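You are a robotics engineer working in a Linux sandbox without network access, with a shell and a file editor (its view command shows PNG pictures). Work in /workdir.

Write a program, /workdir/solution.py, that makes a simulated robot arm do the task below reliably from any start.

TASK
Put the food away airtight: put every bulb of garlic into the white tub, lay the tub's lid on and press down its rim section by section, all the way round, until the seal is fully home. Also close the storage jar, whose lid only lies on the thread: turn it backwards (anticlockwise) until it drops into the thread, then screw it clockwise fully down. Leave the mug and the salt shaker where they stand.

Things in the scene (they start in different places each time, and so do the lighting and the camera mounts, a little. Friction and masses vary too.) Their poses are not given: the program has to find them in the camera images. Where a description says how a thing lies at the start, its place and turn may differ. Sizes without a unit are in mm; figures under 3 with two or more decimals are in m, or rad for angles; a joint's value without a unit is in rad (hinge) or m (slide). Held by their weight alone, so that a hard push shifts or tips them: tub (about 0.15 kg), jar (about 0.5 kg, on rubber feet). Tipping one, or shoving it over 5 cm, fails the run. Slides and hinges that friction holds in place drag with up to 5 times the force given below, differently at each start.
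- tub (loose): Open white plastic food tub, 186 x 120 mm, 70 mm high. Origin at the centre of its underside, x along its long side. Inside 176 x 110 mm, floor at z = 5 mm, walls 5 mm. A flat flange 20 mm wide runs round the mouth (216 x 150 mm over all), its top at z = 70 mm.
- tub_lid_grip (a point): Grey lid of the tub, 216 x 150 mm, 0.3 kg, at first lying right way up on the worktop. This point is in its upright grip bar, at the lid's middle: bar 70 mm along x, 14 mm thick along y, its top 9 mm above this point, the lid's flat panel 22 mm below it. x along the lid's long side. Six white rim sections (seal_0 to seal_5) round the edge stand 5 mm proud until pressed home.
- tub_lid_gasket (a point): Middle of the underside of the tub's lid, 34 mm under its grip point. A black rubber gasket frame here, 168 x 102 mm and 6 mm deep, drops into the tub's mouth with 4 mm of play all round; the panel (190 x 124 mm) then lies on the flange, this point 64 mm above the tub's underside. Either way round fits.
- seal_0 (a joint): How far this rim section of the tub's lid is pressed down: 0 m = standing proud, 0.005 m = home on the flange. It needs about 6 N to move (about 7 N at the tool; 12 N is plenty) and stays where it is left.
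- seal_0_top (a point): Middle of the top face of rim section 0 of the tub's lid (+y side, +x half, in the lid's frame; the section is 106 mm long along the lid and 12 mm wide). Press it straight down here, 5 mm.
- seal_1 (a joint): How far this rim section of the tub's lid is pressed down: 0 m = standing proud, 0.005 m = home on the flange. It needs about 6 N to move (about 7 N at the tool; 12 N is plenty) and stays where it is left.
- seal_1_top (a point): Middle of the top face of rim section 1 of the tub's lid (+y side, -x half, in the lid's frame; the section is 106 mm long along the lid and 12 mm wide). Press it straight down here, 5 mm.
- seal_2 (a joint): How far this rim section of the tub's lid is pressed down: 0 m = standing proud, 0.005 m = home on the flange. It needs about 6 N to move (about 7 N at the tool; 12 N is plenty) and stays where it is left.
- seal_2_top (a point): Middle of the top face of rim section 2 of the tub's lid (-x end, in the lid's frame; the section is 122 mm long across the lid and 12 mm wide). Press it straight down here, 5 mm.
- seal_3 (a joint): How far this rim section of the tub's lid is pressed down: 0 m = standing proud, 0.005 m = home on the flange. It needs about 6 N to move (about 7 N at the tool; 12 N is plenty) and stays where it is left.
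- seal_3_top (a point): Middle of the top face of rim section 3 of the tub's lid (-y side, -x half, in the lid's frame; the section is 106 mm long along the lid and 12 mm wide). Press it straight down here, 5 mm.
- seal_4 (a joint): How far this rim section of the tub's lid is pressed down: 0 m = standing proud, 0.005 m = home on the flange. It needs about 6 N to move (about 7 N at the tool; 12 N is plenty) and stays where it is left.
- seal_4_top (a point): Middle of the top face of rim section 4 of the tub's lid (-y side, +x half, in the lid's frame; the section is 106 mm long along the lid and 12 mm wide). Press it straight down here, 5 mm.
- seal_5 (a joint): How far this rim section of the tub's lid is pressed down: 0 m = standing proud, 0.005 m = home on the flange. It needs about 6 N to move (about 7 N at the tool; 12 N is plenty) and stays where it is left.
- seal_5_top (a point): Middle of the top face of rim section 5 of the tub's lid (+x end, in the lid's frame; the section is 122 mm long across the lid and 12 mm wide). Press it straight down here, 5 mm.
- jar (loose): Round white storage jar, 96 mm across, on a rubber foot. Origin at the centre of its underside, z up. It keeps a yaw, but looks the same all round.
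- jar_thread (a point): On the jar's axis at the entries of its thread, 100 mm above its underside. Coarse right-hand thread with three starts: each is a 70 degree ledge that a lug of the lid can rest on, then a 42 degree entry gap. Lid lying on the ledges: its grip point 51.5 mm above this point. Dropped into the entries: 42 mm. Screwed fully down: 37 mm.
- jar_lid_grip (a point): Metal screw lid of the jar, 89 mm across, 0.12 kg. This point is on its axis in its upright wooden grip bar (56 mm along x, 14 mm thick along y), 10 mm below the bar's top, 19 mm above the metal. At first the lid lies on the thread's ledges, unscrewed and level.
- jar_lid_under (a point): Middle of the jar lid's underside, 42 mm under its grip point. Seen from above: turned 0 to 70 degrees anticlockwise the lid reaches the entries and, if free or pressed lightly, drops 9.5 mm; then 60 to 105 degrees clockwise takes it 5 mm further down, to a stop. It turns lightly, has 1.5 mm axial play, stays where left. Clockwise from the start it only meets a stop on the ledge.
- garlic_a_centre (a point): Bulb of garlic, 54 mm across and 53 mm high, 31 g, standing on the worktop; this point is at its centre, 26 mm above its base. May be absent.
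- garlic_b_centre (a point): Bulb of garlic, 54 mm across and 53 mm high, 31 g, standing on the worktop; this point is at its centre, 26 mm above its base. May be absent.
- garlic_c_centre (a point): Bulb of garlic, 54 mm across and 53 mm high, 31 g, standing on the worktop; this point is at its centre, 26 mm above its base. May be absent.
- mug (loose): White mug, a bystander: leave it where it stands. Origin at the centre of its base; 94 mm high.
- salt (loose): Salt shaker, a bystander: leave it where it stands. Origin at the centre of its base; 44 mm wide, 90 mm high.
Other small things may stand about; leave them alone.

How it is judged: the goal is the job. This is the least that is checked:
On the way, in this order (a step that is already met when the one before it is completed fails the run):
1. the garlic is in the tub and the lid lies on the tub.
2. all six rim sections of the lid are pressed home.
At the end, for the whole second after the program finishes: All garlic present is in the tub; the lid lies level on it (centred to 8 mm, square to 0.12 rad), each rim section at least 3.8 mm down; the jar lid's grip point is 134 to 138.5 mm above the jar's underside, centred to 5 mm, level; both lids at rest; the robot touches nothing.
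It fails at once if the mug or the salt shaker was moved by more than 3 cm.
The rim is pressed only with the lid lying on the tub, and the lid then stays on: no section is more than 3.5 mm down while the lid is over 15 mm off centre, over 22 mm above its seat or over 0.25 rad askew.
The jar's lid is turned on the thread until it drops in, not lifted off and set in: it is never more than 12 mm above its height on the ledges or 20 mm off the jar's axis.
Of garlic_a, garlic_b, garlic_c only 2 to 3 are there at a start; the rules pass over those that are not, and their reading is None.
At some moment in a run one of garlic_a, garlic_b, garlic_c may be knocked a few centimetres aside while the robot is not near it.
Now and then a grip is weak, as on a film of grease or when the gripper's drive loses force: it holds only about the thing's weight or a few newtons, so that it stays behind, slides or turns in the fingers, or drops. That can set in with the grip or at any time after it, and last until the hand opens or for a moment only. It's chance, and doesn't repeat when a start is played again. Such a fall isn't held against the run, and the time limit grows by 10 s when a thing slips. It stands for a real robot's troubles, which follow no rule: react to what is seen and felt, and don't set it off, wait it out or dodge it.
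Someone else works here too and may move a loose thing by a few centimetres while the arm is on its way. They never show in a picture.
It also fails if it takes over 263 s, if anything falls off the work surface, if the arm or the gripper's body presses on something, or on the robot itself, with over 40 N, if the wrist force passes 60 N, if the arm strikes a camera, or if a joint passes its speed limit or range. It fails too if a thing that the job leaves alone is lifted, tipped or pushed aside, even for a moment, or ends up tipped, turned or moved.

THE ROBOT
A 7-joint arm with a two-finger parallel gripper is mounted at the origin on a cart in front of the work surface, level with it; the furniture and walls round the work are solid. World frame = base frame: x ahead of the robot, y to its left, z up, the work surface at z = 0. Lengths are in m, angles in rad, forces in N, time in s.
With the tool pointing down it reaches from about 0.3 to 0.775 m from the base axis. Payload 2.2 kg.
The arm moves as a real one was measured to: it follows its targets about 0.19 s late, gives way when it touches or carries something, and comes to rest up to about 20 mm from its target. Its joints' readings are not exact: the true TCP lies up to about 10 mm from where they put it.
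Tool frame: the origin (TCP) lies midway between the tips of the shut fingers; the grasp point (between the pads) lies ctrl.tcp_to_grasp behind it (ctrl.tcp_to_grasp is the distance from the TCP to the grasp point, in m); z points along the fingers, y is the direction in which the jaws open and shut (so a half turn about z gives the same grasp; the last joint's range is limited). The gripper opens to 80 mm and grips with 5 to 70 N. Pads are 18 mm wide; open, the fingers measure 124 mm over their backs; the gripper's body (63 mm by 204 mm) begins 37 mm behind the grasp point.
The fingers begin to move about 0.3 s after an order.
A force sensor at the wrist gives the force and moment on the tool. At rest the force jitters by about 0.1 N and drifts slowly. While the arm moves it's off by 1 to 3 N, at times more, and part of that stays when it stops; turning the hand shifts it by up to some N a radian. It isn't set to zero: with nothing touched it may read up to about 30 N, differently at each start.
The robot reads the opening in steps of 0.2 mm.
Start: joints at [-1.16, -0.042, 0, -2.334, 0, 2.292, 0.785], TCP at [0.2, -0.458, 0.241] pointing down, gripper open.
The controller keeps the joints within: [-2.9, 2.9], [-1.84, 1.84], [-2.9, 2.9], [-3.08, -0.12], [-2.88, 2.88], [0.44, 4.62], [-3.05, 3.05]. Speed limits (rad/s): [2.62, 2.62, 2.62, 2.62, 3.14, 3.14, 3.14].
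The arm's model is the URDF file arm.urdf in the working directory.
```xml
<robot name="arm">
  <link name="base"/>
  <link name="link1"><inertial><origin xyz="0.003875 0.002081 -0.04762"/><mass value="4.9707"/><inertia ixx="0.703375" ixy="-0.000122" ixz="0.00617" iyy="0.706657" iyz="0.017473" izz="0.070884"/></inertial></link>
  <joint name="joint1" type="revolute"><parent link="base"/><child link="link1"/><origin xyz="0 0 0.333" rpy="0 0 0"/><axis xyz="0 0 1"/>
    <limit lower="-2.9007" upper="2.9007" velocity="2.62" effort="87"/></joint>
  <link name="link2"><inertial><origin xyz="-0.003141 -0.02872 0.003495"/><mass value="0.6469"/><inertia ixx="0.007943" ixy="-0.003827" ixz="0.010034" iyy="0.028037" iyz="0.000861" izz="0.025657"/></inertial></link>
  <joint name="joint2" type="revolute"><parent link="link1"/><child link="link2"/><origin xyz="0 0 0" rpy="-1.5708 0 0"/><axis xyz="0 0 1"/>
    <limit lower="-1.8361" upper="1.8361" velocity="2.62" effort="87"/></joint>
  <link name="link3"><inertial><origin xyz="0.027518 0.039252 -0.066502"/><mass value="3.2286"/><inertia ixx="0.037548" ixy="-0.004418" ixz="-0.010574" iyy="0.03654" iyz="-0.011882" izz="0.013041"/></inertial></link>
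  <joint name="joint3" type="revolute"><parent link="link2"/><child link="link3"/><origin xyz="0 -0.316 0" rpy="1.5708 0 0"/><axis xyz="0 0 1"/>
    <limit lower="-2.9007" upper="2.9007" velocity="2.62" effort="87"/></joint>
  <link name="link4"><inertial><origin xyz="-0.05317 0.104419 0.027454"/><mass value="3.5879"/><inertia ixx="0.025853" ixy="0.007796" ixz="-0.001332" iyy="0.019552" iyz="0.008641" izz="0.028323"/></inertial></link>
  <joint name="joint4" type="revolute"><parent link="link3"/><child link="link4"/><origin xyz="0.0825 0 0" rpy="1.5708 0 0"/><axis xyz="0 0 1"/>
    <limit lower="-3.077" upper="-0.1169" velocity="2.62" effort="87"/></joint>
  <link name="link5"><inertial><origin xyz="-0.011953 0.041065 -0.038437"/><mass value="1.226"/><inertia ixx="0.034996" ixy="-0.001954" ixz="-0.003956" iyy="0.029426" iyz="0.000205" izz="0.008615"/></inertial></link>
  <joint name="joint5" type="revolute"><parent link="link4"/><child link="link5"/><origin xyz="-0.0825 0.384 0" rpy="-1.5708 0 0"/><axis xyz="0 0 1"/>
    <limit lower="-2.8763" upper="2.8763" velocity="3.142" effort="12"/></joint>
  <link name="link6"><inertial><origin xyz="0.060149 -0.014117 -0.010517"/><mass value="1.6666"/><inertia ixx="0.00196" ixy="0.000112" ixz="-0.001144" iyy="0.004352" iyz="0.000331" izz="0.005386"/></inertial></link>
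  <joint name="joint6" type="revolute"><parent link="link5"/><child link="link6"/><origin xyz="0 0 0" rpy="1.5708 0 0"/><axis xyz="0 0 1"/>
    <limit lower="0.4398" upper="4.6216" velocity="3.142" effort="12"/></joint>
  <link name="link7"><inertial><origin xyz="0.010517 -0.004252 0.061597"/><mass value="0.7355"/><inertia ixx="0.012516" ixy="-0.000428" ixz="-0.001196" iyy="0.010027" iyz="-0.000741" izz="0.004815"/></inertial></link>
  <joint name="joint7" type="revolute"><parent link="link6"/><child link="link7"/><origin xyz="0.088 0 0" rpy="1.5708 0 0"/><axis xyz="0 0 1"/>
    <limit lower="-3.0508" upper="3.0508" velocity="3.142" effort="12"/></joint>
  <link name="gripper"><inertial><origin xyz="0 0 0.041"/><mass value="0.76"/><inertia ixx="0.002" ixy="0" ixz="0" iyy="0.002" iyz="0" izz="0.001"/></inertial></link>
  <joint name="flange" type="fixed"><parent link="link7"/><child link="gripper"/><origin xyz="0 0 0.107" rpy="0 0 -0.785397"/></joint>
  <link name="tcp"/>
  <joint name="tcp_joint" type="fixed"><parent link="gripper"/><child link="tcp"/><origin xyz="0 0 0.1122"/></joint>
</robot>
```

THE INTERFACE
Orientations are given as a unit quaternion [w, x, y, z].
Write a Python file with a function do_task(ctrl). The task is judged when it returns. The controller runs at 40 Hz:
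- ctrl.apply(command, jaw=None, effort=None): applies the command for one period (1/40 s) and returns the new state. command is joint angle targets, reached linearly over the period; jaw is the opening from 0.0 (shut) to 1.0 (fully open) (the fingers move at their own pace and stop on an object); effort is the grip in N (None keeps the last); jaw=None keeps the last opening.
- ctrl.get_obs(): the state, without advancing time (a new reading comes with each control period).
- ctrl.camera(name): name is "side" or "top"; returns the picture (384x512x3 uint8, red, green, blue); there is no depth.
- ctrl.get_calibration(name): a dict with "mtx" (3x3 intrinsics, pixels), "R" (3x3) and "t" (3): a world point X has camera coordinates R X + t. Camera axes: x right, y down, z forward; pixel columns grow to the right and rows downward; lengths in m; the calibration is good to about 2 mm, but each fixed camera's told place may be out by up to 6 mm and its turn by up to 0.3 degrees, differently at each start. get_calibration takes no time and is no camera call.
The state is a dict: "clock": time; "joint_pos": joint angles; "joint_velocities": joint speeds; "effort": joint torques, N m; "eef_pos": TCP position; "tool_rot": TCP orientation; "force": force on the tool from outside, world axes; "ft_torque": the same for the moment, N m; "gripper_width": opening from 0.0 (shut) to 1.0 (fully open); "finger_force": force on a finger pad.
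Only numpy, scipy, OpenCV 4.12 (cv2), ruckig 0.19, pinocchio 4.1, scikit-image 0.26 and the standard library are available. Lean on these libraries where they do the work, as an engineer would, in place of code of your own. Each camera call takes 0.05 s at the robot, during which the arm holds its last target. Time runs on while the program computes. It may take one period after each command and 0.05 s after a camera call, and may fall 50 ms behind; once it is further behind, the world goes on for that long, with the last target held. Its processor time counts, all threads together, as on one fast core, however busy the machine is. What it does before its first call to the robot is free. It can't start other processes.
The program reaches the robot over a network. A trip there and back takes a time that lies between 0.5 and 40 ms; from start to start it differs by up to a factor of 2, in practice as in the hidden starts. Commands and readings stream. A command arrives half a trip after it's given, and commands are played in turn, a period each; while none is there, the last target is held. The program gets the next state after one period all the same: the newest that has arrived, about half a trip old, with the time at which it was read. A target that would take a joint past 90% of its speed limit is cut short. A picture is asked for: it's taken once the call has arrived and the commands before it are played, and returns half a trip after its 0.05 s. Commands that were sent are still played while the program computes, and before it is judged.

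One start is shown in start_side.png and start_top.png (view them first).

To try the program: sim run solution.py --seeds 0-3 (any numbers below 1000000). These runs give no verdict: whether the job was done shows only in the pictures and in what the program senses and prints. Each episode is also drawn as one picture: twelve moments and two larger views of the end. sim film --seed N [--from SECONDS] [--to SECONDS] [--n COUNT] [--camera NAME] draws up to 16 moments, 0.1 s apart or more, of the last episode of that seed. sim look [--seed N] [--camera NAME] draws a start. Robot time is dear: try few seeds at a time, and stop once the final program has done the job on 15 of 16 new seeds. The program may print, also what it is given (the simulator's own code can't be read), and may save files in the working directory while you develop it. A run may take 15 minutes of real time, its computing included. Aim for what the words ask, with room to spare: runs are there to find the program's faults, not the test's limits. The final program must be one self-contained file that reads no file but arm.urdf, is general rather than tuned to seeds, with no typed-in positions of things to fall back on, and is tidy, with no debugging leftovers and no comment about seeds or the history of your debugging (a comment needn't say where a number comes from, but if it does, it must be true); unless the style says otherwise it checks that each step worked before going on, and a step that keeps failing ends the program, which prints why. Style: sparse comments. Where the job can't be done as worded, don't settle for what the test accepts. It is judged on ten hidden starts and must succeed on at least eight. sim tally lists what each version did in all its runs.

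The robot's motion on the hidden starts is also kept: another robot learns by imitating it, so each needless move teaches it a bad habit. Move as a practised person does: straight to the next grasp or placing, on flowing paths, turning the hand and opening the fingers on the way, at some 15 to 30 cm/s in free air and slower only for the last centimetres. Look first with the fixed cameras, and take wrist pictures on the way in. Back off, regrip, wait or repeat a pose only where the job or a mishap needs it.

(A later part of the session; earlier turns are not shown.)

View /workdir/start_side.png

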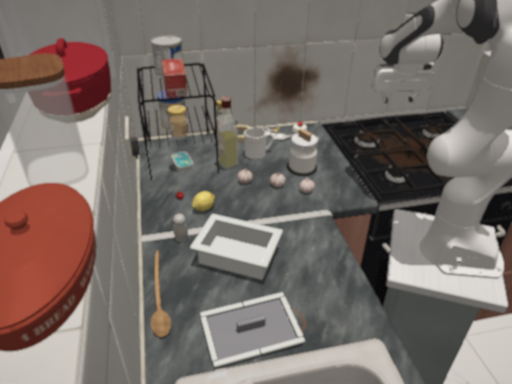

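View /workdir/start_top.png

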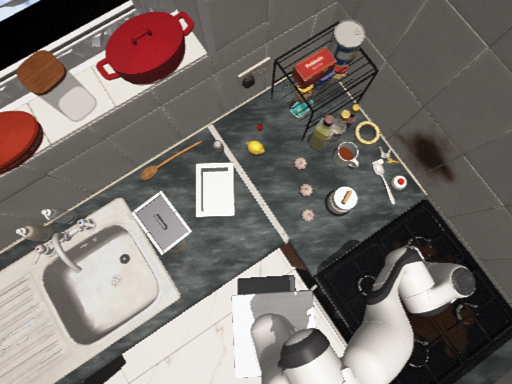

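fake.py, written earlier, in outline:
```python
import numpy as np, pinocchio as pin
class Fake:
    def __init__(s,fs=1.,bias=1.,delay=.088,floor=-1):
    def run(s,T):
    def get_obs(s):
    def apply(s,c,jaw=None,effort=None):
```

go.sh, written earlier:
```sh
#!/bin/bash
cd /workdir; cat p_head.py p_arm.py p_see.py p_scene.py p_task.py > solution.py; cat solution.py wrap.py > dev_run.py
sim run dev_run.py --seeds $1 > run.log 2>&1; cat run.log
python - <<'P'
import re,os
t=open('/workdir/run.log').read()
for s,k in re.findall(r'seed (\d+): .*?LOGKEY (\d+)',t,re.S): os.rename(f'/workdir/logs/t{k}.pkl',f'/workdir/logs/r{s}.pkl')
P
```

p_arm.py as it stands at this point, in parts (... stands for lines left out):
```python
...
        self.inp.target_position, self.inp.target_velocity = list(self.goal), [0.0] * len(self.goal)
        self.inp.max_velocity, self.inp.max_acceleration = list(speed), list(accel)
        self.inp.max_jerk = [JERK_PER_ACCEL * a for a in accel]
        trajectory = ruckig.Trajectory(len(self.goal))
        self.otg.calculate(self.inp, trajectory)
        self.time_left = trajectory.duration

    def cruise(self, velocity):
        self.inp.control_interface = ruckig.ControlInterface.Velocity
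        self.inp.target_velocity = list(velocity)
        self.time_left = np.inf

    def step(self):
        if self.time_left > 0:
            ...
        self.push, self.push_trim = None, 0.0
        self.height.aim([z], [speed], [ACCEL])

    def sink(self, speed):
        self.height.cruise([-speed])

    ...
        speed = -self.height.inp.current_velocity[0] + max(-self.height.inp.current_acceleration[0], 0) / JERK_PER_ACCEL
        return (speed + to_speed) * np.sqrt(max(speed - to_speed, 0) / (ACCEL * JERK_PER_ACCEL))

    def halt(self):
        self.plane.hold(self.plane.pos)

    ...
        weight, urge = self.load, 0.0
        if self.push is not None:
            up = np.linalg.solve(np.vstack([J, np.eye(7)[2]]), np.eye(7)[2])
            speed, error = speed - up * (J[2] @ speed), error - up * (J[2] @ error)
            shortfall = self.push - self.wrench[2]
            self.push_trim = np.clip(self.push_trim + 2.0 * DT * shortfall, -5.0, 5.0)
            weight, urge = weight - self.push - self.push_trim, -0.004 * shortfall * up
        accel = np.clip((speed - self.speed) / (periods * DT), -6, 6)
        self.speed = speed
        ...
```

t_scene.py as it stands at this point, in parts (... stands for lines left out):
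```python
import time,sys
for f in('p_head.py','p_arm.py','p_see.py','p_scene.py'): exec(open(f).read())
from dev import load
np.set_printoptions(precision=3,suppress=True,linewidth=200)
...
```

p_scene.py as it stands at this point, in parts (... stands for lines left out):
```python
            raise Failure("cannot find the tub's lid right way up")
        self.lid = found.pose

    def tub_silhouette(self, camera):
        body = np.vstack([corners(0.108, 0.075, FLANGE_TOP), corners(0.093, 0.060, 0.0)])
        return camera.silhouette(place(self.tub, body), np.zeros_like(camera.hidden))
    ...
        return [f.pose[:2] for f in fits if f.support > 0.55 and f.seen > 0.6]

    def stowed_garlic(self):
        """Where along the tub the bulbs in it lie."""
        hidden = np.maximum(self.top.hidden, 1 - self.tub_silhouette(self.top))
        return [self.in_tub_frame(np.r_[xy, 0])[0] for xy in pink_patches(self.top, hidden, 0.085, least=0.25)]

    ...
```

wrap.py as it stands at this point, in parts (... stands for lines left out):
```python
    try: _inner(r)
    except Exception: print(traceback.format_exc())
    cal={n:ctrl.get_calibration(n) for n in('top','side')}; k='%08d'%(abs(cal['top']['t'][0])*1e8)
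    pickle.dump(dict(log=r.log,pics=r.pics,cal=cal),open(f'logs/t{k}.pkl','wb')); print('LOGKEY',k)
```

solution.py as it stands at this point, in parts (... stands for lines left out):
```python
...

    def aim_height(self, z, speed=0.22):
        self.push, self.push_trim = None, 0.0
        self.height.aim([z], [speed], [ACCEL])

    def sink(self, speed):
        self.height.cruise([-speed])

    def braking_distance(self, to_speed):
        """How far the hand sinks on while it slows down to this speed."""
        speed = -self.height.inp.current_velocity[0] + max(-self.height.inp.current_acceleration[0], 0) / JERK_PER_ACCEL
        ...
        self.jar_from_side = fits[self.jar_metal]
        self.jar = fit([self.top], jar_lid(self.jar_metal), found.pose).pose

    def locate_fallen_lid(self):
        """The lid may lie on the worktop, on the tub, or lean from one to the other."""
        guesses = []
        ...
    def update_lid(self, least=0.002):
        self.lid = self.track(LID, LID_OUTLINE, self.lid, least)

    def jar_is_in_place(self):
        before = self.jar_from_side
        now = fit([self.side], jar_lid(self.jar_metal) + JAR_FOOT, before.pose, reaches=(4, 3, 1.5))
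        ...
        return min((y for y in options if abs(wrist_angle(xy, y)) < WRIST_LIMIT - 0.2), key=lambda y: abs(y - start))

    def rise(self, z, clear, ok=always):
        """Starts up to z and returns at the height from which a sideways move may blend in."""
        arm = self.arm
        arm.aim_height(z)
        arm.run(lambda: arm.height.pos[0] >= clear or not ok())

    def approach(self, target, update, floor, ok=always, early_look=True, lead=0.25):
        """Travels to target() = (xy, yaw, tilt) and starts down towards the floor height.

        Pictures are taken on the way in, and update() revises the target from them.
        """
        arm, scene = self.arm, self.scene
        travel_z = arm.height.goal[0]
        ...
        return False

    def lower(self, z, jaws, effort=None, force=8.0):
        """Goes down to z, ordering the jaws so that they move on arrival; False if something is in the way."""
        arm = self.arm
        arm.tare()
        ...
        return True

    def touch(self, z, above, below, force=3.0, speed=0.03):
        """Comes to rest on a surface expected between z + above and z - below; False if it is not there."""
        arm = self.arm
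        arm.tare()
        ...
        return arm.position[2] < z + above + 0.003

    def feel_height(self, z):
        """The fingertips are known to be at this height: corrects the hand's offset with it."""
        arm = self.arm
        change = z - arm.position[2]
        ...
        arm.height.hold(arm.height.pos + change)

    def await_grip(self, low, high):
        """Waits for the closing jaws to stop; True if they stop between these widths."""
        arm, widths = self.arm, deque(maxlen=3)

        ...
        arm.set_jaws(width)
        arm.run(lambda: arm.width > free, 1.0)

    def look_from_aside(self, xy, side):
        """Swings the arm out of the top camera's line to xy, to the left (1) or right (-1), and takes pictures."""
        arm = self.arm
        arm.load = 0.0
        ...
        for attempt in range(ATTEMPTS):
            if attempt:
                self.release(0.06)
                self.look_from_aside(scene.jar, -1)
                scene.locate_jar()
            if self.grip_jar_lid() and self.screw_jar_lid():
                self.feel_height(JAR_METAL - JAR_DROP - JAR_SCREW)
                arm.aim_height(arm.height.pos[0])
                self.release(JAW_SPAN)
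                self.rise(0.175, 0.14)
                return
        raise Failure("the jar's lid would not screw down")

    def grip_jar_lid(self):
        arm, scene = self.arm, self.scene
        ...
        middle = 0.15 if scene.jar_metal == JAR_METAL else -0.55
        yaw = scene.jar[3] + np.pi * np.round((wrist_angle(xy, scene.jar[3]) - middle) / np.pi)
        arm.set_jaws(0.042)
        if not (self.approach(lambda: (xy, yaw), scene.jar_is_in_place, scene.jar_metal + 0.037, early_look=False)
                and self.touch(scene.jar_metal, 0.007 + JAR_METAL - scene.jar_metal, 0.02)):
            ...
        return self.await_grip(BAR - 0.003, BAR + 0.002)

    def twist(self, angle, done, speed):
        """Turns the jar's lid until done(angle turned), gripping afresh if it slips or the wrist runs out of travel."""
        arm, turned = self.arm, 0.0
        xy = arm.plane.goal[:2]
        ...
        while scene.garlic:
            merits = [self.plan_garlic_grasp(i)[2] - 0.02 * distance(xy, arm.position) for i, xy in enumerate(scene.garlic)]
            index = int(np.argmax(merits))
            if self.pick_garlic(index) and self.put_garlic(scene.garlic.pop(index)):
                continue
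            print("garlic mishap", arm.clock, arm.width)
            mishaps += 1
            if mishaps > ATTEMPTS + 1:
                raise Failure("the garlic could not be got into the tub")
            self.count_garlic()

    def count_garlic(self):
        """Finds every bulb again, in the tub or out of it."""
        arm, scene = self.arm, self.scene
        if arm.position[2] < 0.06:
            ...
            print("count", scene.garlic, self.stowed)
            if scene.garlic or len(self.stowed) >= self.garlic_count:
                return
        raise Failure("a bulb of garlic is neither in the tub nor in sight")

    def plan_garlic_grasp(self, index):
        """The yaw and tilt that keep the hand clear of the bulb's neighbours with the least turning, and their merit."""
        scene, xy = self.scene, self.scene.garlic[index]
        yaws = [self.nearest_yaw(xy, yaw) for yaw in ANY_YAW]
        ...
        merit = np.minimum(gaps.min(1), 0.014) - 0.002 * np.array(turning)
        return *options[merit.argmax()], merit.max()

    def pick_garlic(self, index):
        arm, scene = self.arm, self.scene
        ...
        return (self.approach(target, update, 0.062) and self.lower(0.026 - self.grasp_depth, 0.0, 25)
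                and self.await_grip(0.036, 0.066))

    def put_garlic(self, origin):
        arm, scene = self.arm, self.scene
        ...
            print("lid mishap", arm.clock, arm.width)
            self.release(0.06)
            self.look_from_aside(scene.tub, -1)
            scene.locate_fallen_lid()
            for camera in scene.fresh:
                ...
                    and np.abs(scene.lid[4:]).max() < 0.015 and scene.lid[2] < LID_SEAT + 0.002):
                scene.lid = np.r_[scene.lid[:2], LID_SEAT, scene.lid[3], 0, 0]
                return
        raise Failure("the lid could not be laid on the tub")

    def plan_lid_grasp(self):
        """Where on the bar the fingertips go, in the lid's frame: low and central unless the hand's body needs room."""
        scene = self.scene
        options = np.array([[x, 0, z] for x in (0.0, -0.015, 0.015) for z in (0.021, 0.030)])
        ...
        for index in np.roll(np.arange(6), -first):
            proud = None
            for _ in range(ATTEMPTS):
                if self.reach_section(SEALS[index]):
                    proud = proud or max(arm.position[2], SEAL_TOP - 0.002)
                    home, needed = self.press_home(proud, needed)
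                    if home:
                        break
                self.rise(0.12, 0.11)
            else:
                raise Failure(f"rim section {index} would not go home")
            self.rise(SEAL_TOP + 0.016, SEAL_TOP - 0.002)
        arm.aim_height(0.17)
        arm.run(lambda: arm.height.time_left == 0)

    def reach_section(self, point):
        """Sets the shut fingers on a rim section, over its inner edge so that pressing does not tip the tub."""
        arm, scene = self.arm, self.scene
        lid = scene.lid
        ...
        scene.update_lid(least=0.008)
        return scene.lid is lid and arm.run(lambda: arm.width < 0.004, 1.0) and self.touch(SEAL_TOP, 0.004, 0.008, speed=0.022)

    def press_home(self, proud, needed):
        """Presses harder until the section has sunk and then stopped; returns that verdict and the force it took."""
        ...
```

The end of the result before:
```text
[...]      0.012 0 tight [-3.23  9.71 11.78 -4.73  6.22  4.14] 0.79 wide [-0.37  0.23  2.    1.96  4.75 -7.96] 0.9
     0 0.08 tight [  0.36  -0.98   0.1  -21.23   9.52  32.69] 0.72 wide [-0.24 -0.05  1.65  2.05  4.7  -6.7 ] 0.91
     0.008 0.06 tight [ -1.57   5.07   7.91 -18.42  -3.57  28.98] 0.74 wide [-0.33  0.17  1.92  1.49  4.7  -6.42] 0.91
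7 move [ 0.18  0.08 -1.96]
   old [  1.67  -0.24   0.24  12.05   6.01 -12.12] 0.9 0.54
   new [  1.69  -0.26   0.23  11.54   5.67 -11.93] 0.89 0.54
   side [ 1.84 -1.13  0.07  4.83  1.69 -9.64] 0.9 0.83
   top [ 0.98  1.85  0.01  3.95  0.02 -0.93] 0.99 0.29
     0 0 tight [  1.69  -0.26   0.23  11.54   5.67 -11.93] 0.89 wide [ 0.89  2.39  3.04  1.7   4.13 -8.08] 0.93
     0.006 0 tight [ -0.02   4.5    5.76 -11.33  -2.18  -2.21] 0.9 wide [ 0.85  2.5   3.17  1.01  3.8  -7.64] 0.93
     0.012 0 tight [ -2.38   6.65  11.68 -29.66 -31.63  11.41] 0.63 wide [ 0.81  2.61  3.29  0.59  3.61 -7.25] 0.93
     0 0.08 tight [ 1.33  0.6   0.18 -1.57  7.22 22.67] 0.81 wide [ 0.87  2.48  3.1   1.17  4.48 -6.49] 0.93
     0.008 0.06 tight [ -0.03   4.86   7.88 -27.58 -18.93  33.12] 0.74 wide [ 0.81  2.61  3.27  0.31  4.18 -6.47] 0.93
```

```bash
cd /workdir && cp p_task.py old_task_v7.py && cp p_arm.py old_arm_v7.py && cp p_scene.py old_scene_v7.py && python - <<'E'
import re
def sub(f,a,b):
    s=open(f).read(); assert s.count(a)==1,(f,a,s.count(a)); open(f,'w').write(s.replace(a,b))
f='p_arm.py'
sub(f,'''        trajectory = ruckig.Trajectory(len(self.goal))
        self.otg.calculate(self.inp, trajectory)
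        self.time_left = trajectory.duration

    def cruise(self, velocity):
        self.inp.control_interface = ruckig.ControlInterface.Velocity
        self.inp.target_velocity = list(velocity)
        self.time_left = np.inf
''','''        self.time_left = self.plan().duration

    def glide(self, level, speed):
        """Sinks, slowing to this speed by the level or as soon after it as possible, and goes on at that speed."""
        self.inp.control_interface = ruckig.ControlInterface.Velocity
        self.inp.target_position, self.inp.target_velocity = [level], [-speed]
        self.inp.max_velocity = [0.15]
        braking = self.plan()
        if braking.at_time(braking.duration)[0][0] > level:
            self.inp.control_interface = ruckig.ControlInterface.Position
        self.time_left = np.inf

    def plan(self):
        trajectory = ruckig.Trajectory(len(self.pos))
        self.otg.calculate(self.inp, trajectory)
        return trajectory
''')
s=open(f).read(); a=s.index('    def sink(self'); b=s.index('    def halt(self')
open(f,'w').write(s[:a]+s[b:])
sub(f,"speed, error = speed - up * (J[2] @ speed), error - up * (J[2] @ error)","speed, self.speed, error = (v - up * (J[2] @ v) for v in (speed, self.speed, error))")
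sub(f,"-0.004 * shortfall * up","-0.004 * max(shortfall, 0.0) * up")

f='p_scene.py'
s=open(f).read(); s=re.sub(r'^ *print\(.*\n','',s,flags=re.M); open(f,'w').write(s)
sub(f,'''    def tub_silhouette(self''','''    def locate_held_lid(self, guess):
        """The lid's pose in the hand, allowing for its having slid or turned there; the guess if it does not show."""
        found = fit(self.fresh, LID, guess, (0.008, 0.008, 0.01, 0.03, 0.08, 0.08), (5, 4, 3, 2, 1.5))
        if abs(found.pose[2] - guess[2]) < 0.004:
            guess_there = np.r_[found.pose[:2], guess[2], found.pose[3:]]
            found = fit(self.fresh, LID, guess_there, (0.004, 0.004, 0.0007, 0.03, 0.02, 0.02), (2, 1.5))
        return found.pose if found.support > 0.65 else guess

    def hide_lid(self, pose):
        for camera in self.fresh:
            camera.silhouette(place(pose, corners(0.112, 0.079, 0.003, RIM_TOP + 0.003)), camera.hidden)

    def tub_silhouette(self''')
sub(f,'''        """Where along the tub the bulbs in it lie."""
''','''        """Where along the tub the bulbs in it lie; None while the arm is in the way."""
        floor = place(self.tub, rectangle(0.08, 0.045, GARLIC_Z)[0])
        if self.top.sample(self.top.hidden, self.top.project(floor)[None]).any():
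            return None
''')
E
grep -n "print" p_scene.py; sed -n '/def update_garlic/,$p' p_scene.py
```

```text
    def update_garlic(self, index):
        """Follows a loose bulb: from above where the arm allows it, else from the side."""
        old = self.garlic[index]

        def nearest(seen, radius):
            others = self.garlic[:index] + self.garlic[index + 1:]
            seen = [xy for xy in seen if distance(xy, old) < radius and all(distance(xy, other) > 0.025 for other in others)]
            return min(seen, key=lambda xy: distance(xy, old), default=None)

        hidden = {camera: np.maximum(camera.hidden, self.tub_silhouette(camera)) for camera in self.fresh}

        def shows(camera, xy):
            return camera in hidden and camera.sample(hidden[camera], camera.project(GARLIC[0].points + [*xy, 0])[None]).mean() < 0.05

        if shows(self.top, old):
            new = nearest(self.loose_garlic(), 0.1)
            if new is not None:
                self.garlic[index] = new
                return
        if shows(self.side, old):
            new = nearest([xy for xy in pink_patches(self.side, hidden[self.side], 0.06) if shows(self.side, xy)], 0.08)
            if new is not None and distance(new, old) > 0.015:
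                self.garlic[index] = new
```

```bash
cd /workdir && cat > p_task.py <<'E'


ATTEMPTS = 4
WRIST_LIMIT = 2.95
BAR = 0.014
HOVER = 0.0007
SEALS = np.array([[0.053, 0.0665], [-0.053, 0.0665], [-0.0995, 0], [-0.053, -0.0665], [0.053, -0.0665], [0.0995, 0]])
SEAL_TOP, SEAL_TRAVEL, SEAL_SPEED = LID_SEAT + RIM_TOP, 0.005, 0.022
MAX_PRESS = 36.0
GIVE = 4e-5  # m per N by which the hand seems to sink into something rigid
SENSOR_HEIGHT = 0.222  # above the fingertips

# Points on the hand's body and on its open fingers, in the tool frame about the grasp point.
HAND_BODY = np.array([[side * x, y, z] for x, z in ((0.026, -0.037), (0.032, -0.06), (0.0, -0.037))
                      for side in (-1, 1) for y in np.linspace(-0.102, 0.102, 13)])
FINGERS = np.array([[x, side * y, z] for y, z in ((0.04, 0.005), (0.05, 0.005), (0.062, -0.025))
                    for side in (-1, 1) for x in (-0.01, 0.01)])


def always():
    return True


def wrist_angle(xy, yaw):
    return np.arctan2(xy[1], xy[0]) - yaw + np.pi / 4


class Job:
    def __init__(self, ctrl):
        self.arm = Arm(ctrl)
        self.scene = Scene(self.arm)
        self.grasp_depth = ctrl.tcp_to_grasp
        self.garlic_count = len(self.scene.garlic)
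        self.stowed = []
        self.seal_force = 6.0

    # Moves

    def nearest_yaw(self, xy, yaw):
        start = self.arm.plane.goal[2]
        options = start + wrap(yaw - start) + np.pi * np.array([0, -1, 1])
        return min((y for y in options if abs(wrist_angle(xy, y)) < WRIST_LIMIT - 0.2), key=lambda y: abs(y - start))

    def rise(self, z, clear, ok=always):
        """Starts up to z and returns at the height from which a sideways move may blend in."""
        arm = self.arm
        arm.aim_height(z)
        arm.run(lambda: arm.height.pos[0] >= clear or not ok())

    def approach(self, target, update, floor, ok=always, early_look=True, lead=0.25):
        """Travels to target() = (xy, yaw, tilt) and starts down towards the floor height.

        Pictures are taken on the way in, and update() revises the target from them or vetoes it with False.
        """
        arm, scene = self.arm, self.scene
        travel_z = arm.height.goal[0]
        arm.aim_plane(*target())
        if early_look and arm.plane.time_left > 1.0:
            arm.run(lambda: arm.plane.time_left < 0.9)
            scene.shoot(scene.top)
            update()
            arm.aim_plane(*target())
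        for _ in range(ATTEMPTS):
            if not arm.run(lambda: arm.plane.time_left < 0.45 or not ok()) or not ok():
                return False
            arm.aim_height(floor, np.clip((travel_z - floor) / 0.55, 0.02, 0.17))
            arm.run(lambda: arm.plane.time_left <= lead)
            scene.shoot(scene.side, scene.top)
            scene.update_hand()
            arm.step()
            if update() is False or not ok():
                return False
            goal = arm.plane.goal
            arm.aim_plane(*target())
            if distance(arm.plane.goal, goal) < 0.01 and np.abs(arm.plane.goal - goal).max() < 0.15:
                return True
            arm.aim_plane(goal[:2], goal[2], goal[3:])
            self.rise(travel_z, travel_z - 0.025)
            arm.aim_plane(*target())
        return False

    def lower(self, z, jaws, effort=None, force=8.0):
        """Goes down to z, ordering the jaws so that they move on arrival; False if something is in the way."""
        arm = self.arm
        arm.tare()
        arm.aim_height(z, 0.16)

        def blocked():
            return arm.wrench[2] > force

        arm.run(lambda: blocked() or arm.height.time_left < 0.25)
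        if not blocked():
            arm.set_jaws(jaws, effort)
            arm.run(blocked, 0.35)
        if blocked():
            arm.height.hold([arm.position[2]])
            return False
        return True

    def touch(self, z, above, below, speed=0.03):
        """Comes to rest on a surface expected between z + above and z - below; False if it is not there."""
        arm = self.arm
        arm.tare()
        arm.height.glide(z + above, speed)

        def felt():
            return arm.wrench[2] > (4.0 if arm.position[2] < z + above else 7.0)

        arm.run(lambda: felt() or arm.height.pos[0] < z - below - 0.003)
        arm.height.hold([arm.position[2]])
        if not felt() or arm.position[2] > z + above + 0.001:
            return False
        arm.push = 3.0
        return True

    def feel_height(self, z):
        """The fingertips are known to be at this height: corrects the hand's offset with it."""
        arm = self.arm
        change = z - arm.position[2]
        arm.offset[2] = arm.eased_offset[2] = arm.eased_offset[2] + change
        arm.height.hold(arm.height.pos + change)

    def await_grip(self, low, high):
        """Waits for the closing jaws to stop; True if they stop between these widths."""
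        arm, widths = self.arm, deque(maxlen=3)

        def stopped():
            widths.append(arm.width)
            return arm.width < low or len(widths) == 3 and arm.width < high and np.ptp(widths) < 0.0005

        return arm.run(stopped, 1.5) and arm.width >= low

    def await_bar(self):
        return self.await_grip(BAR - 0.003, BAR + 0.002)

    def release(self, width):
        arm = self.arm
        free = min(arm.width + 0.004, width - 0.002)
        arm.set_jaws(width)
        arm.run(lambda: arm.width > free, 1.0)

    def look_from_aside(self, xy, side):
        """Swings the arm out of the top camera's line to xy, to the left (1) or right (-1), and takes pictures."""
        arm = self.arm
        arm.load = 0.0
        self.rise(0.21, 0.17)
        bearing = np.arctan2(xy[1], xy[0]) + (0.6 if side > 0 else -0.75)
        spot = 0.42 * np.array([np.cos(bearing), np.sin(bearing)])
        arm.aim_plane(spot, self.nearest_yaw(spot, arm.plane.goal[2]))
        arm.run(lambda: arm.plane.time_left == 0)
        self.scene.shoot(self.scene.side, self.scene.top)

    # Jar

    def close_jar(self):
        arm, scene = self.arm, self.scene
        for attempt in range(ATTEMPTS):
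            if attempt:
                arm.aim_height(arm.position[2])
                self.release(0.06)
                self.look_from_aside(scene.jar, -1)
                scene.locate_jar()
            if self.grip_jar_lid():
                self.find_thread(entered=attempt == 0 and scene.jar_metal < JAR_METAL)
                if self.screw_down():
                    self.feel_height(JAR_METAL - JAR_DROP - JAR_SCREW + HOVER)
                    arm.aim_height(arm.height.pos[0])
                    self.release(JAW_SPAN)
                    self.rise(0.175, 0.14)
                    return
        raise Failure("the jar's lid would not screw down")

    def grip_jar_lid(self):
        arm, scene = self.arm, self.scene
        xy = scene.jar[:2]
        # The half turn of the hand that leaves the wrist room for the turns to come.
        middle = 0.15 if scene.jar_metal == JAR_METAL else -0.55
        yaw = scene.jar[3] + np.pi * np.round((wrist_angle(xy, scene.jar[3]) - middle) / np.pi)
        arm.set_jaws(0.042)
        if not (self.approach(lambda: (xy, yaw), scene.jar_is_in_place, scene.jar_metal + 0.037, early_look=False)
                and self.touch(scene.jar_metal, 0.009 + JAR_METAL - scene.jar_metal, 0.02)):
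            return False
        self.feel_height(scene.jar_metal)
        arm.aim_height(scene.jar_metal + HOVER)
        arm.set_jaws(0.0, 35)
        scene.shoot(scene.top)
        scene.update_hand()
        gripped = self.await_bar()
        arm.push = 3.0
        return gripped

    def twist(self, angle, done, speed):
        """Turns the jar's lid until done(angle turned), gripping afresh if it slips or the wrist runs out of travel."""
        arm, turned = self.arm, 0.0
        xy = arm.plane.goal[:2]

        def slipped():
            return arm.width > BAR + 0.004

        for _ in range(ATTEMPTS):
            start, wrist = arm.yaw, arm.obs["joint_pos"][6]
            way = np.clip(angle - turned, wrist - WRIST_LIMIT, wrist + WRIST_LIMIT)
            arm.aim_plane(xy, start + way, turn=speed)
            while arm.plane.time_left > 0 and not slipped():
                arm.step()
                if done(abs(turned + arm.yaw - start)):
                    arm.halt()
                    return True
            if way == angle - turned and not slipped():
                return False
            turned += arm.yaw - start
            arm.halt()
            if slipped():
                turned -= 0.3 * np.sign(angle)
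                self.release(0.04)
            else:
                self.release(JAW_SPAN)
                arm.aim_height(arm.position[2] + 0.005)
                arm.run(lambda: arm.width > 0.07, 1.0)
                arm.aim_plane(xy, arm.yaw - np.pi * np.sign(angle))
                arm.run(lambda: arm.plane.time_left == 0)
                self.touch(arm.position[2] - 0.005, 0.006, 0.012)
            arm.set_jaws(0.0)
            self.await_bar()
            arm.zero[5] += arm.wrench[5]
        return False

    def find_thread(self, entered):
        """Turns the lid backwards until it drops, or, if it already sits in the entries, until it meets their end."""
        arm = self.arm
        arm.zero[5] += arm.wrench[5]
        start, drags = arm.position[2], []

        def found(turned):
            if turned > 0.05:
                drags.append(abs(arm.wrench[5]))
            at_stop = len(drags) > 6 and min(drags[-3:]) > min(np.median(drags[:-3]) + 0.07, 0.3)
            return start - arm.position[2] > 0.002 or entered and (at_stop or turned > 0.75)

        self.twist(1.55, found, 0.8)
        arm.pause(0.15)
        if start - arm.position[2] > 0.0015:
            arm.run(lambda: start - arm.position[2] > JAR_DROP - 0.0005, 1.0)

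    def screw_down(self):
        """The stop lies a fixed turn beyond half depth; the jar yields on its feet there, so torque tells little."""
        arm = self.arm
        entry, halfway = arm.position[2], None

        def home(turned):
            nonlocal halfway
            if halfway is None and entry - arm.position[2] > JAR_SCREW / 2:
                halfway = turned
            return halfway is not None and turned > halfway + 0.65

        return self.twist(-2.6, home, 0.9) and entry - arm.position[2] > JAR_SCREW - 0.001

    # Garlic

    def stow_garlic(self):
        arm, scene = self.arm, self.scene
        mishaps = 0
        while scene.garlic:
            index = int(np.argmax([self.plan_garlic_grasp(i)[2] - 0.02 * distance(xy, arm.position)
                                   for i, xy in enumerate(scene.garlic)]))
            if self.pick_garlic(index) and self.put_garlic(scene.garlic.pop(index)):
                continue
            mishaps += 1
            if mishaps > ATTEMPTS + 1:
                raise Failure("the garlic could not be got into the tub")
            if arm.position[2] < 0.06:
                self.release(JAW_SPAN)
            self.count_garlic()

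    def count_garlic(self):
        """Finds every bulb again, in the tub or out of it."""
        scene = self.scene
        for xy, side in ((scene.tub, 1), (scene.tub[:2] - [0, 0.2], -1)):
            self.look_from_aside(xy, side)
            scene.update_tub()
            scene.garlic, self.stowed = scene.loose_garlic(), scene.stowed_garlic() or []
            if scene.garlic or len(self.stowed) >= max(self.garlic_count, 2):
                return
        raise Failure("a bulb of garlic is neither in the tub nor in sight")

    def review_tub(self):
        self.scene.update_tub()
        seen = self.scene.stowed_garlic()
        if seen is not None and len(seen) == len(self.stowed):
            self.stowed = seen

    def garlic_is_missing(self):
        seen = self.scene.stowed_garlic()
        return len(self.stowed if seen is None else seen) < max(self.garlic_count, 2) or bool(self.scene.loose_garlic())

    def plan_garlic_grasp(self, index):
        """The yaw and tilt that keep the hand clear of the bulb's neighbours with the least turning, and their merit."""
        scene, xy = self.scene, self.scene.garlic[index]
        yaws = [self.nearest_yaw(xy, yaw) for yaw in ANY_YAW]
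        options = [(yaw, lean * rot_z(yaw)[:2, 1]) for yaw in yaws for lean in (0.0, -0.35, 0.35)]
        hand = np.vstack([HAND_BODY, FINGERS])
        points = np.array([hand @ tool_rotation(*option).T for option in options]) + [*xy, 0.026]
        gaps = scene.clearance(points)
        for other in scene.garlic[:index] + scene.garlic[index + 1:]:
            gaps = np.minimum(gaps, np.linalg.norm(points - [*other, GARLIC_Z], axis=-1) - GARLIC_RADIUS + 0.006)
        turning = [abs(yaw - self.arm.plane.pos[2]) + abs(wrap(yaw - scene.tub[3])) + 6 * np.linalg.norm(tilt)
                   for yaw, tilt in options]
        merit = np.minimum(gaps.min(1), 0.014) - 0.002 * np.array(turning)
        return *options[merit.argmax()], merit.max()

    def pick_garlic(self, index):
        arm, scene = self.arm, self.scene
        yaw, tilt, _ = self.plan_garlic_grasp(index)

        def update():
            nonlocal yaw, tilt
            bulb, tub = scene.garlic[index], scene.tub
            self.review_tub()
            scene.update_garlic(index)
            if max(distance(bulb, scene.garlic[index]), distance(tub, scene.tub)) > 0.006:
                yaw, tilt, _ = self.plan_garlic_grasp(index)

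        def target():
            return scene.garlic[index] + self.grasp_depth * tool_rotation(yaw, tilt)[:2, 2], yaw, tilt

        arm.set_jaws(JAW_SPAN)
        return (self.approach(target, update, 0.062) and self.lower(0.026 - self.grasp_depth, 0.0, 25)
                and self.await_grip(0.036, 0.066))

    def put_garlic(self, origin):
        """False if the bulb is lost on the way."""
        arm, scene = self.arm, self.scene
        slots = np.linspace(-1, 1, 11) * (0.055 if self.garlic_count > 2 else 0.04)

        def holding():
            return arm.width > 0.033

        def merit(x):
            room = min((abs(x - other) for other in self.stowed), default=abs(x))
            return room - 0.05 * distance(place(scene.tub, [x, 0, 0]), origin)

        def target():
            xy = place(scene.tub, [slot, 0, 0])[:2]
            return xy, self.nearest_yaw(xy, scene.tub[3])

        self.rise(0.13, 0.075, holding)
        for _ in range(ATTEMPTS):
            slot = max(slots, key=merit)
            if holding() and self.approach(target, scene.update_tub, 0.092, holding, early_look=False):
                # The fingers fit between the tub's walls only near their tips and barely opened.
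                body = HAND_BODY @ tool_rotation(arm.plane.goal[2]).T + [*arm.plane.goal[:2], 0.052]
                z = (0.052 if scene.clearance(body, tub=False).min() > 0.006 else 0.066) - self.grasp_depth
                opening = arm.width + 0.006
                self.lower(z, opening, force=6.0)
                if holding() and arm.jaw > 0:
                    self.release(opening)
                    self.stowed.append(slot)
                    self.rise(0.115, 0.066)
                    return True
            if not holding():
                return False
            self.look_from_aside(scene.tub, -1)
            self.review_tub()
        raise Failure("there is no way into the tub for the garlic")

    # Tub lid

    def lay_lid(self):
        scene = self.scene
        for attempt in range(ATTEMPTS):
            grip = self.reach_lid()
            if attempt == 0 and self.garlic_is_missing():
                self.count_garlic()
                self.stow_garlic()
                continue
            if grip is not None and self.lower(grip, 0.0, 60) and self.await_bar() and self.seat_lid():
                return
            self.arm.aim_height(self.arm.height.pos[0])
            self.release(0.06)
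            self.look_from_aside(scene.tub, -1)
            scene.locate_fallen_lid()
            scene.hide_lid(scene.lid)
            scene.update_tub()
            if scene.lid_is_seated():
                scene.lid = np.r_[scene.lid[:2], LID_SEAT, scene.lid[3], 0, 0]
                return
        raise Failure("the lid could not be laid on the tub")

    def plan_lid_grasp(self):
        """Where on the bar the fingertips go, in the lid's frame: low and central unless the hand's body needs room."""
        scene = self.scene
        options = np.array([[x, 0, z] for x in (0.0, -0.015, 0.015) for z in (0.021, 0.030)])
        body = HAND_BODY * [1, -1, -1] + [0, 0, self.grasp_depth]
        gaps = scene.clearance(place(scene.lid, options[:, None] + body)).min(1)
        return options[np.argmax(np.minimum(gaps, 0.006) - 0.3 * np.abs(options[:, 0]) - 0.1 * options[:, 2])]

    def reach_lid(self):
        """Brings the hand over the lid's bar; returns the height at which to grip, or None."""
        arm, scene = self.arm, self.scene
        level = np.abs(scene.lid[4:]).max() < 0.02
        grip = self.plan_lid_grasp()

        def update():
            nonlocal grip
            lid, tub = scene.lid, scene.tub
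            if level:
                scene.update_lid()
            if distance(scene.lid, scene.tub) > 0.17:
                scene.update_tub()
            if max(distance(lid, scene.lid), distance(tub, scene.tub)) > 0.005:
                grip = self.plan_lid_grasp()

        def target():
            xy = place(scene.lid, grip)[:2]
            return xy, self.nearest_yaw(xy, scene.lid[3]), scene.lid[4:]

        arm.set_jaws(0.045 if level else 0.07)
        return place(scene.lid, grip)[2] if self.approach(target, update, scene.lid[2] + 0.058) else None

    def carrying_height(self):
        scene = self.scene
        start = np.r_[scene.lid[:2], 0.085, scene.lid[3], 0, 0]
        end = np.r_[scene.tub[:2], 0.085, scene.lid[3] + wrap(scene.tub[3] - scene.lid[3]), 0, 0]
        sweep = np.array([place(pose, LID[0].points * [1, 1, 0]) for pose in np.linspace(start, end, 12)])
        height = 0.095 if scene.clearance(sweep, tub=False).min() > 0.008 else 0.112
        return max(height, scene.lid[2] + 0.035) + 0.1 * np.linalg.norm(scene.lid[4:])

    def seat_lid(self):
        arm, scene = self.arm, self.scene
        # The lid's place from the fingertips and its turn, both in the hand's frame; the jaws have centred it.
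        held = (scene.lid[:3] - arm.position) @ orientation(np.r_[0, 0, 0, arm.plane.goal[2:]]) * [1, 0, 1]
        twist, nudge = 0.0, np.zeros(2)

        def holding():
            return abs(arm.width - BAR) < 0.004

        def target():
            yaw = self.nearest_yaw(scene.tub, scene.tub[3] - twist)
            return scene.tub[:2] - (rot_z(yaw) @ held)[:2] + nudge, yaw

        def update():
            nonlocal held, twist
            hand = tool_position(scene.joints[scene.side]) + arm.offset
            lid = scene.locate_held_lid(np.r_[hand + rot_z(arm.yaw) @ held, arm.yaw + twist, 0, 0])
            held, twist = (lid[:3] - hand) @ rot_z(arm.yaw), lid[3] - arm.yaw
            scene.hide_lid(lid)
            scene.update_tub()

        height = self.carrying_height()
        arm.load = 3.0
        self.rise(height - held[2], height - held[2] - 0.03, holding)
        for attempt in range(2):
            if not (holding() and self.approach(target, update, 0.083 - held[2], holding, early_look=False, lead=0.0)):
                return False
            arm.run(lambda: arm.plane.time_left < 0.3)
            if not self.touch(LID_SEAT - held[2], 0.013, 0.004):
                return False
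            arm.push = 5.0
            arm.pause(0.25)
            gap = arm.position[2] + held[2] - LID_SEAT
            if holding() and abs(gap) < 0.0028:
                break
            if attempt or not 0 < gap < 0.009:
                return False
            # The gasket rests on the flange; the moment tells on which side.
            force, moment = arm.wrench[:3], arm.wrench[3:]
            contact = np.array([-moment[1], moment[0]]) - SENSOR_HEIGHT * force[:2]
            nudge = -0.0035 * contact / (np.linalg.norm(contact) + 1e-9)
            self.rise(0.09 - held[2], 0.08 - held[2], holding)
        scene.lid = np.r_[(arm.position + rot_z(arm.yaw) @ held)[:2], LID_SEAT, arm.yaw + twist, 0, 0]
        arm.load = 0.0
        arm.aim_height(arm.position[2])
        self.release(0.035)
        self.rise(0.12, 0.10)
        return True

    # Seal

    def seal_lid(self):
        arm, scene = self.arm, self.scene
        arm.set_jaws(0.0, 40)
        scene.lid[2] -= SEAL_TRAVEL / 2  # the outline that is tracked lies between proud and pressed sections
        first = int(np.argmin(place(scene.lid, np.c_[SEALS, np.zeros(6)])[:, 1]))
        for index in np.roll(np.arange(6), -first):
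            pressed = False
            for _ in range(ATTEMPTS):
                lid = scene.lid
                if self.reach_section(SEALS[index]):
                    if self.press_home(pressed):
                        break
                    pressed = True
                if scene.lid is lid:
                    self.look_from_aside(lid, -1)
                    scene.update_lid()
                else:
                    self.rise(0.12, 0.112)
            else:
                raise Failure(f"rim section {index} would not go home")
            self.rise(SEAL_TOP + 0.013, SEAL_TOP - 0.002)
        arm.aim_height(0.17)
        arm.run(lambda: arm.height.time_left == 0)

    def reach_section(self, point):
        """Sets the shut fingers on a rim section, over its inner edge so that pressing does not tip the tub."""
        arm, scene = self.arm, self.scene
        lid = scene.lid
        xy = place(lid, [*point, 0])[:2]
        arm.aim_plane(xy, self.nearest_yaw(xy, lid[3]))
        arm.run(lambda: arm.plane.time_left < 0.35)
        arm.height.glide(SEAL_TOP + 0.006, SEAL_SPEED)
        arm.run(lambda: arm.plane.time_left < 0.2)
        scene.shoot(scene.side)
        scene.update_lid(least=0.008)
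        return scene.lid is lid and self.touch(SEAL_TOP, 0.006, 0.008, SEAL_SPEED)

    def press_home(self, pressed_before):
        """Presses harder until the section has slid down and stopped."""
        arm = self.arm
        top, heights, sliding = arm.position[2], deque(maxlen=6), False
        arm.push = self.seal_force - 1
        for _ in range(round(6 / DT)):
            arm.step()
            z, force = arm.position[2], arm.wrench[2]
            heights.append(z)
            if force < 4.0 and not sliding:
                top = min(top, z)
            travel = top - z - GIVE * force
            moving = len(heights) < 6 or np.ptp(heights) > 0.0004
            if travel > 0.0015 and not sliding:
                sliding, self.seal_force = True, np.clip(force, 6.0, MAX_PRESS - 4)
                arm.push, arm.push_trim = min(arm.push, self.seal_force + 2), min(arm.push_trim, 0.0)
            if travel > SEAL_TRAVEL + 0.004:
                return False
            if travel > SEAL_TRAVEL - 0.0012 and not moving and force > max(self.seal_force + 3, 12.0):
                return True
            if arm.push > MAX_PRESS:
                # A section that was pressed before has no travel left to show; its height has to tell.
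                return pressed_before and SEAL_TOP - 0.011 < z < SEAL_TOP - 0.003
            if not (sliding and moving):
                arm.push += 18 * DT
        return False


def do_task(ctrl):
    try:
        job = Job(ctrl)
        job.close_jar()
        job.stow_garlic()
        job.lay_lid()
        job.seal_lid()
        print("Done.")
    except Failure as failure:
        print("Stopped:", failure)
E
python - <<'E'
def sub(f,a,b):
    s=open(f).read(); assert s.count(a)==1,(f,a,s.count(a)); open(f,'w').write(s.replace(a,b))
sub('p_scene.py','''    def hide_lid(self''','''    def lid_is_seated(self):
        lid, tub = self.lid, self.tub
        return (distance(lid, tub) < 0.006 and abs(wrap(lid[3] - tub[3])) < 0.06
                and np.abs(lid[4:]).max() < 0.02 and abs(lid[2] - LID_SEAT) < 0.004)

    def hide_lid(self''')
sub('p_arm.py','''        self.height.aim([z], [speed], [ACCEL])
''','''        self.height.aim([z], [speed], [ACCEL])

    def glide(self, level, speed):
        self.push, self.push_trim = None, 0.0
        self.height.glide(level, speed)
''')
s=open('p_task.py').read().replace('arm.height.glide(','arm.glide('); open('p_task.py','w').write(s)
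E
cat > wrap.py <<'E'


_inner = do_task
FAULTS = {}
def do_task(ctrl):
    import pickle, traceback, time
    np.set_printoptions(precision=1, suppress=True, linewidth=200)
    class Rec:
        def __init__(s): s.log=[]; s.pics=[]; s.tcp_to_grasp=ctrl.tcp_to_grasp; s.arm=None; s.t=time.process_time(); s.stack=[]; s.calls={}; s.job=None
        def get_obs(s): return ctrl.get_obs()
        def get_calibration(s,n): return ctrl.get_calibration(n)
        def camera(s,n):
            o=ctrl.get_obs(); im=ctrl.camera(n); s.pics.append((n,o,ctrl.get_obs(),im,s.arm.offset.copy())); return im
        def apply(s,c,jaw=None,effort=None):
            dt=time.process_time()-s.t
            if 'apply' in FAULTS: jaw,effort=FAULTS['apply'](s,jaw,effort)
            o=ctrl.apply(c,jaw=jaw,effort=effort); a=s.arm; s.t=time.process_time()
            s.log.append(dict(o,cmd=c,jaw=jaw,ref=np.r_[a.plane.pos[:2],a.height.pos,a.plane.pos[2:]],off=a.eased_offset.copy(),push=a.push,zero=a.zero.copy(),cpu=dt,integ=a.integral.copy())); return o
    r=Rec(); init=Arm.__init__
    def hook(s,c): r.arm=s; init(s,c)
    Arm.__init__=hook
    def trace(cls,name,show):
        f=getattr(cls,name)
        def g(s,*a,**k):
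            if cls is Job: r.job=s
            z0,y0,t0=r.arm.position[2],r.arm.yaw,r.arm.clock
            r.calls[name]=r.calls.get(name,0)+1; r.stack.append((name,t0))
            if 'enter' in FAULTS: FAULTS['enter'](r,name)
            v=f(s,*a,**k); r.stack.pop()
            m=show(s,a,v,z0,y0)
            if m is not None: print('%6.2f %s%s'%(r.arm.clock,' '*len(r.stack),name),m)
            return v
        setattr(cls,name,g)
    A=lambda: r.arm
    base=lambda s,a,v,z0,y0:'-> %s z %.1f dz %.1f dyaw %.2f w %.1f'%(v,1e3*A().position[2],1e3*(A().position[2]-z0),A().yaw-y0,1e3*A().width)
    for n in ('grip_jar_lid','find_thread','screw_down','pick_garlic','put_garlic','seat_lid','look_from_aside'): trace(Job,n,base)
    trace(Job,'touch',lambda s,a,v,z0,y0:None if v and r.stack[-1][0]=='reach_section' else '-> %s off %.1f'%(v,1e3*(A().position[2]-a[0])))
    for n in ('lower','approach','reach_section','twist'): trace(Job,n,lambda s,a,v,z0,y0:None if v else base(s,a,v,z0,y0))
    trace(Job,'press_home',lambda s,a,v,z0,y0:'-> %s top %.1f sunk %.1f slide %.1f N end %.1f N'%(v,1e3*z0,1e3*(z0-A().position[2]),s.seal_force,A().wrench[2]))
    trace(Job,'garlic_is_missing',lambda s,a,v,z0,y0:'%s %s'%(v,s.scene.stowed_garlic() and 1e3*np.array(s.scene.stowed_garlic())))
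    trace(Job,'count_garlic',lambda s,a,v,z0,y0:'%s %s'%(1e3*np.array(s.scene.garlic),1e3*np.array(s.stowed)))
    trace(Scene,'track',lambda s,a,v,z0,y0:None if v is a[2] else '%s %s'%('tub' if a[0] is TUB else 'lid',1e3*(v-a[2])))
    trace(Scene,'locate_held_lid',lambda s,a,v,z0,y0:str(1e3*(v-a[0])))
    trace(Scene,'locate_fallen_lid',lambda s,a,v,z0,y0:'%s tub %s'%(1e3*s.lid,1e3*s.tub))
    trace(Scene,'jar_is_in_place',lambda s,a,v,z0,y0:None if v else 'False')
    try: _inner(r)
    except Exception: print(traceback.format_exc())
    cal={n:ctrl.get_calibration(n) for n in('top','side')}; k='%08d'%(abs(cal['top']['t'][0])*1e8)
    pickle.dump(dict(log=r.log,pics=r.pics,cal=cal),open(f'logs/t{k}.pkl','wb')); print('LOGKEY',k)
E
sed -i 's/cat solution.py wrap.py > dev_run.py/cat solution.py wrap.py $2 > dev_run.py/' go.sh
cat > t_glide.py <<'E'
from fake import Fake
exec(open('p_head.py').read());exec(open('p_arm.py').read())
c=Fake(floor=.0815+.006); a=Arm(c)
a.aim_plane((.55,.1),0); a.aim_height(.12); a.run(lambda:a.plane.time_left==0); a.pause(.3)
for z0 in (.12,.0945):
    a.aim_height(z0); a.run(lambda:a.height.time_left==0); a.pause(.1)
    a.glide(.0875,.022); out=[]
    for i in range(60):
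        if i==7: a.picture('side'); a.glide(.0875,.022)
        a.step(); out.append('%.1f/%.1f/%.0f'%(1e3*a.height.pos[0],1e3*a.position[2],c.fz))
        if a.wrench[2]>4 and a.push is None: a.height.hold([a.position[2]]); a.push=3.; n=i
        if a.push and i>n+14: break
    print(' '.join(out))
E
python t_glide.py
```

```text
120.0/119.9/0 119.9/119.9/0 119.7/119.9/0 119.2/119.9/0 118.4/119.9/0 117.3/119.9/0 115.7/119.8/0 104.0/114.7/0 101.4/112.4/0 98.8/109.8/0 96.4/107.0/0 94.3/104.2/0 92.5/101.3/0 91.0/98.4/0 89.9/95.7/0 89.0/93.3/0 88.3/91.2/0 87.7/89.6/0 87.2/88.3/0 86.6/87.5/0 86.1/86.9/0 85.5/86.6/0 85.0/86.3/0 84.4/86.1/0 83.9/85.9/0 83.3/85.6/0 82.8/85.4/0 82.2/85.0/0 81.7/84.7/0 81.1/84.2/0 80.6/83.8/0 80.0/83.3/0 79.5/82.7/0 78.9/82.1/0 78.4/81.4/0 77.8/81.1/8 77.3/81.3/3 81.3/81.4/1 81.4/81.4/3 81.4/81.3/4 81.3/81.3/4 81.3/81.3/4 81.3/81.3/4 81.3/81.3/5 81.3/81.3/5 81.3/81.3/4 81.3/81.3/4 81.3/81.3/4 81.3/81.3/4 81.3/81.3/4 81.3/81.3/4 81.3/81.3/3
94.5/94.9/0 94.4/94.8/0 94.2/94.8/0 93.7/94.7/0 93.0/94.6/0 92.2/94.5/0 91.2/94.4/0 87.4/90.8/0 86.9/89.6/0 86.3/88.5/0 85.8/87.4/0 85.2/86.4/0 84.7/85.6/0 84.1/84.9/0 83.6/84.3/0 83.0/83.8/0 82.5/83.3/0 81.9/82.9/0 81.4/82.6/0 80.8/82.2/0 80.3/81.9/0 79.7/81.7/0 79.2/81.4/3 78.6/81.3/3 78.1/81.4/1 77.5/81.4/1 77.0/81.4/2 76.4/81.4/3 75.9/81.3/3 75.3/81.3/3 74.8/81.3/4 74.2/81.3/4 81.3/81.3/5 81.3/81.2/5 81.2/81.2/6 81.2/81.2/6 81.2/81.2/5 81.2/81.3/4 81.3/81.3/4 81.3/81.3/4 81.3/81.3/3 81.3/81.4/3 81.4/81.4/3 81.4/81.4/3 81.4/81.4/3 81.4/81.4/3 81.4/81.4/3
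```

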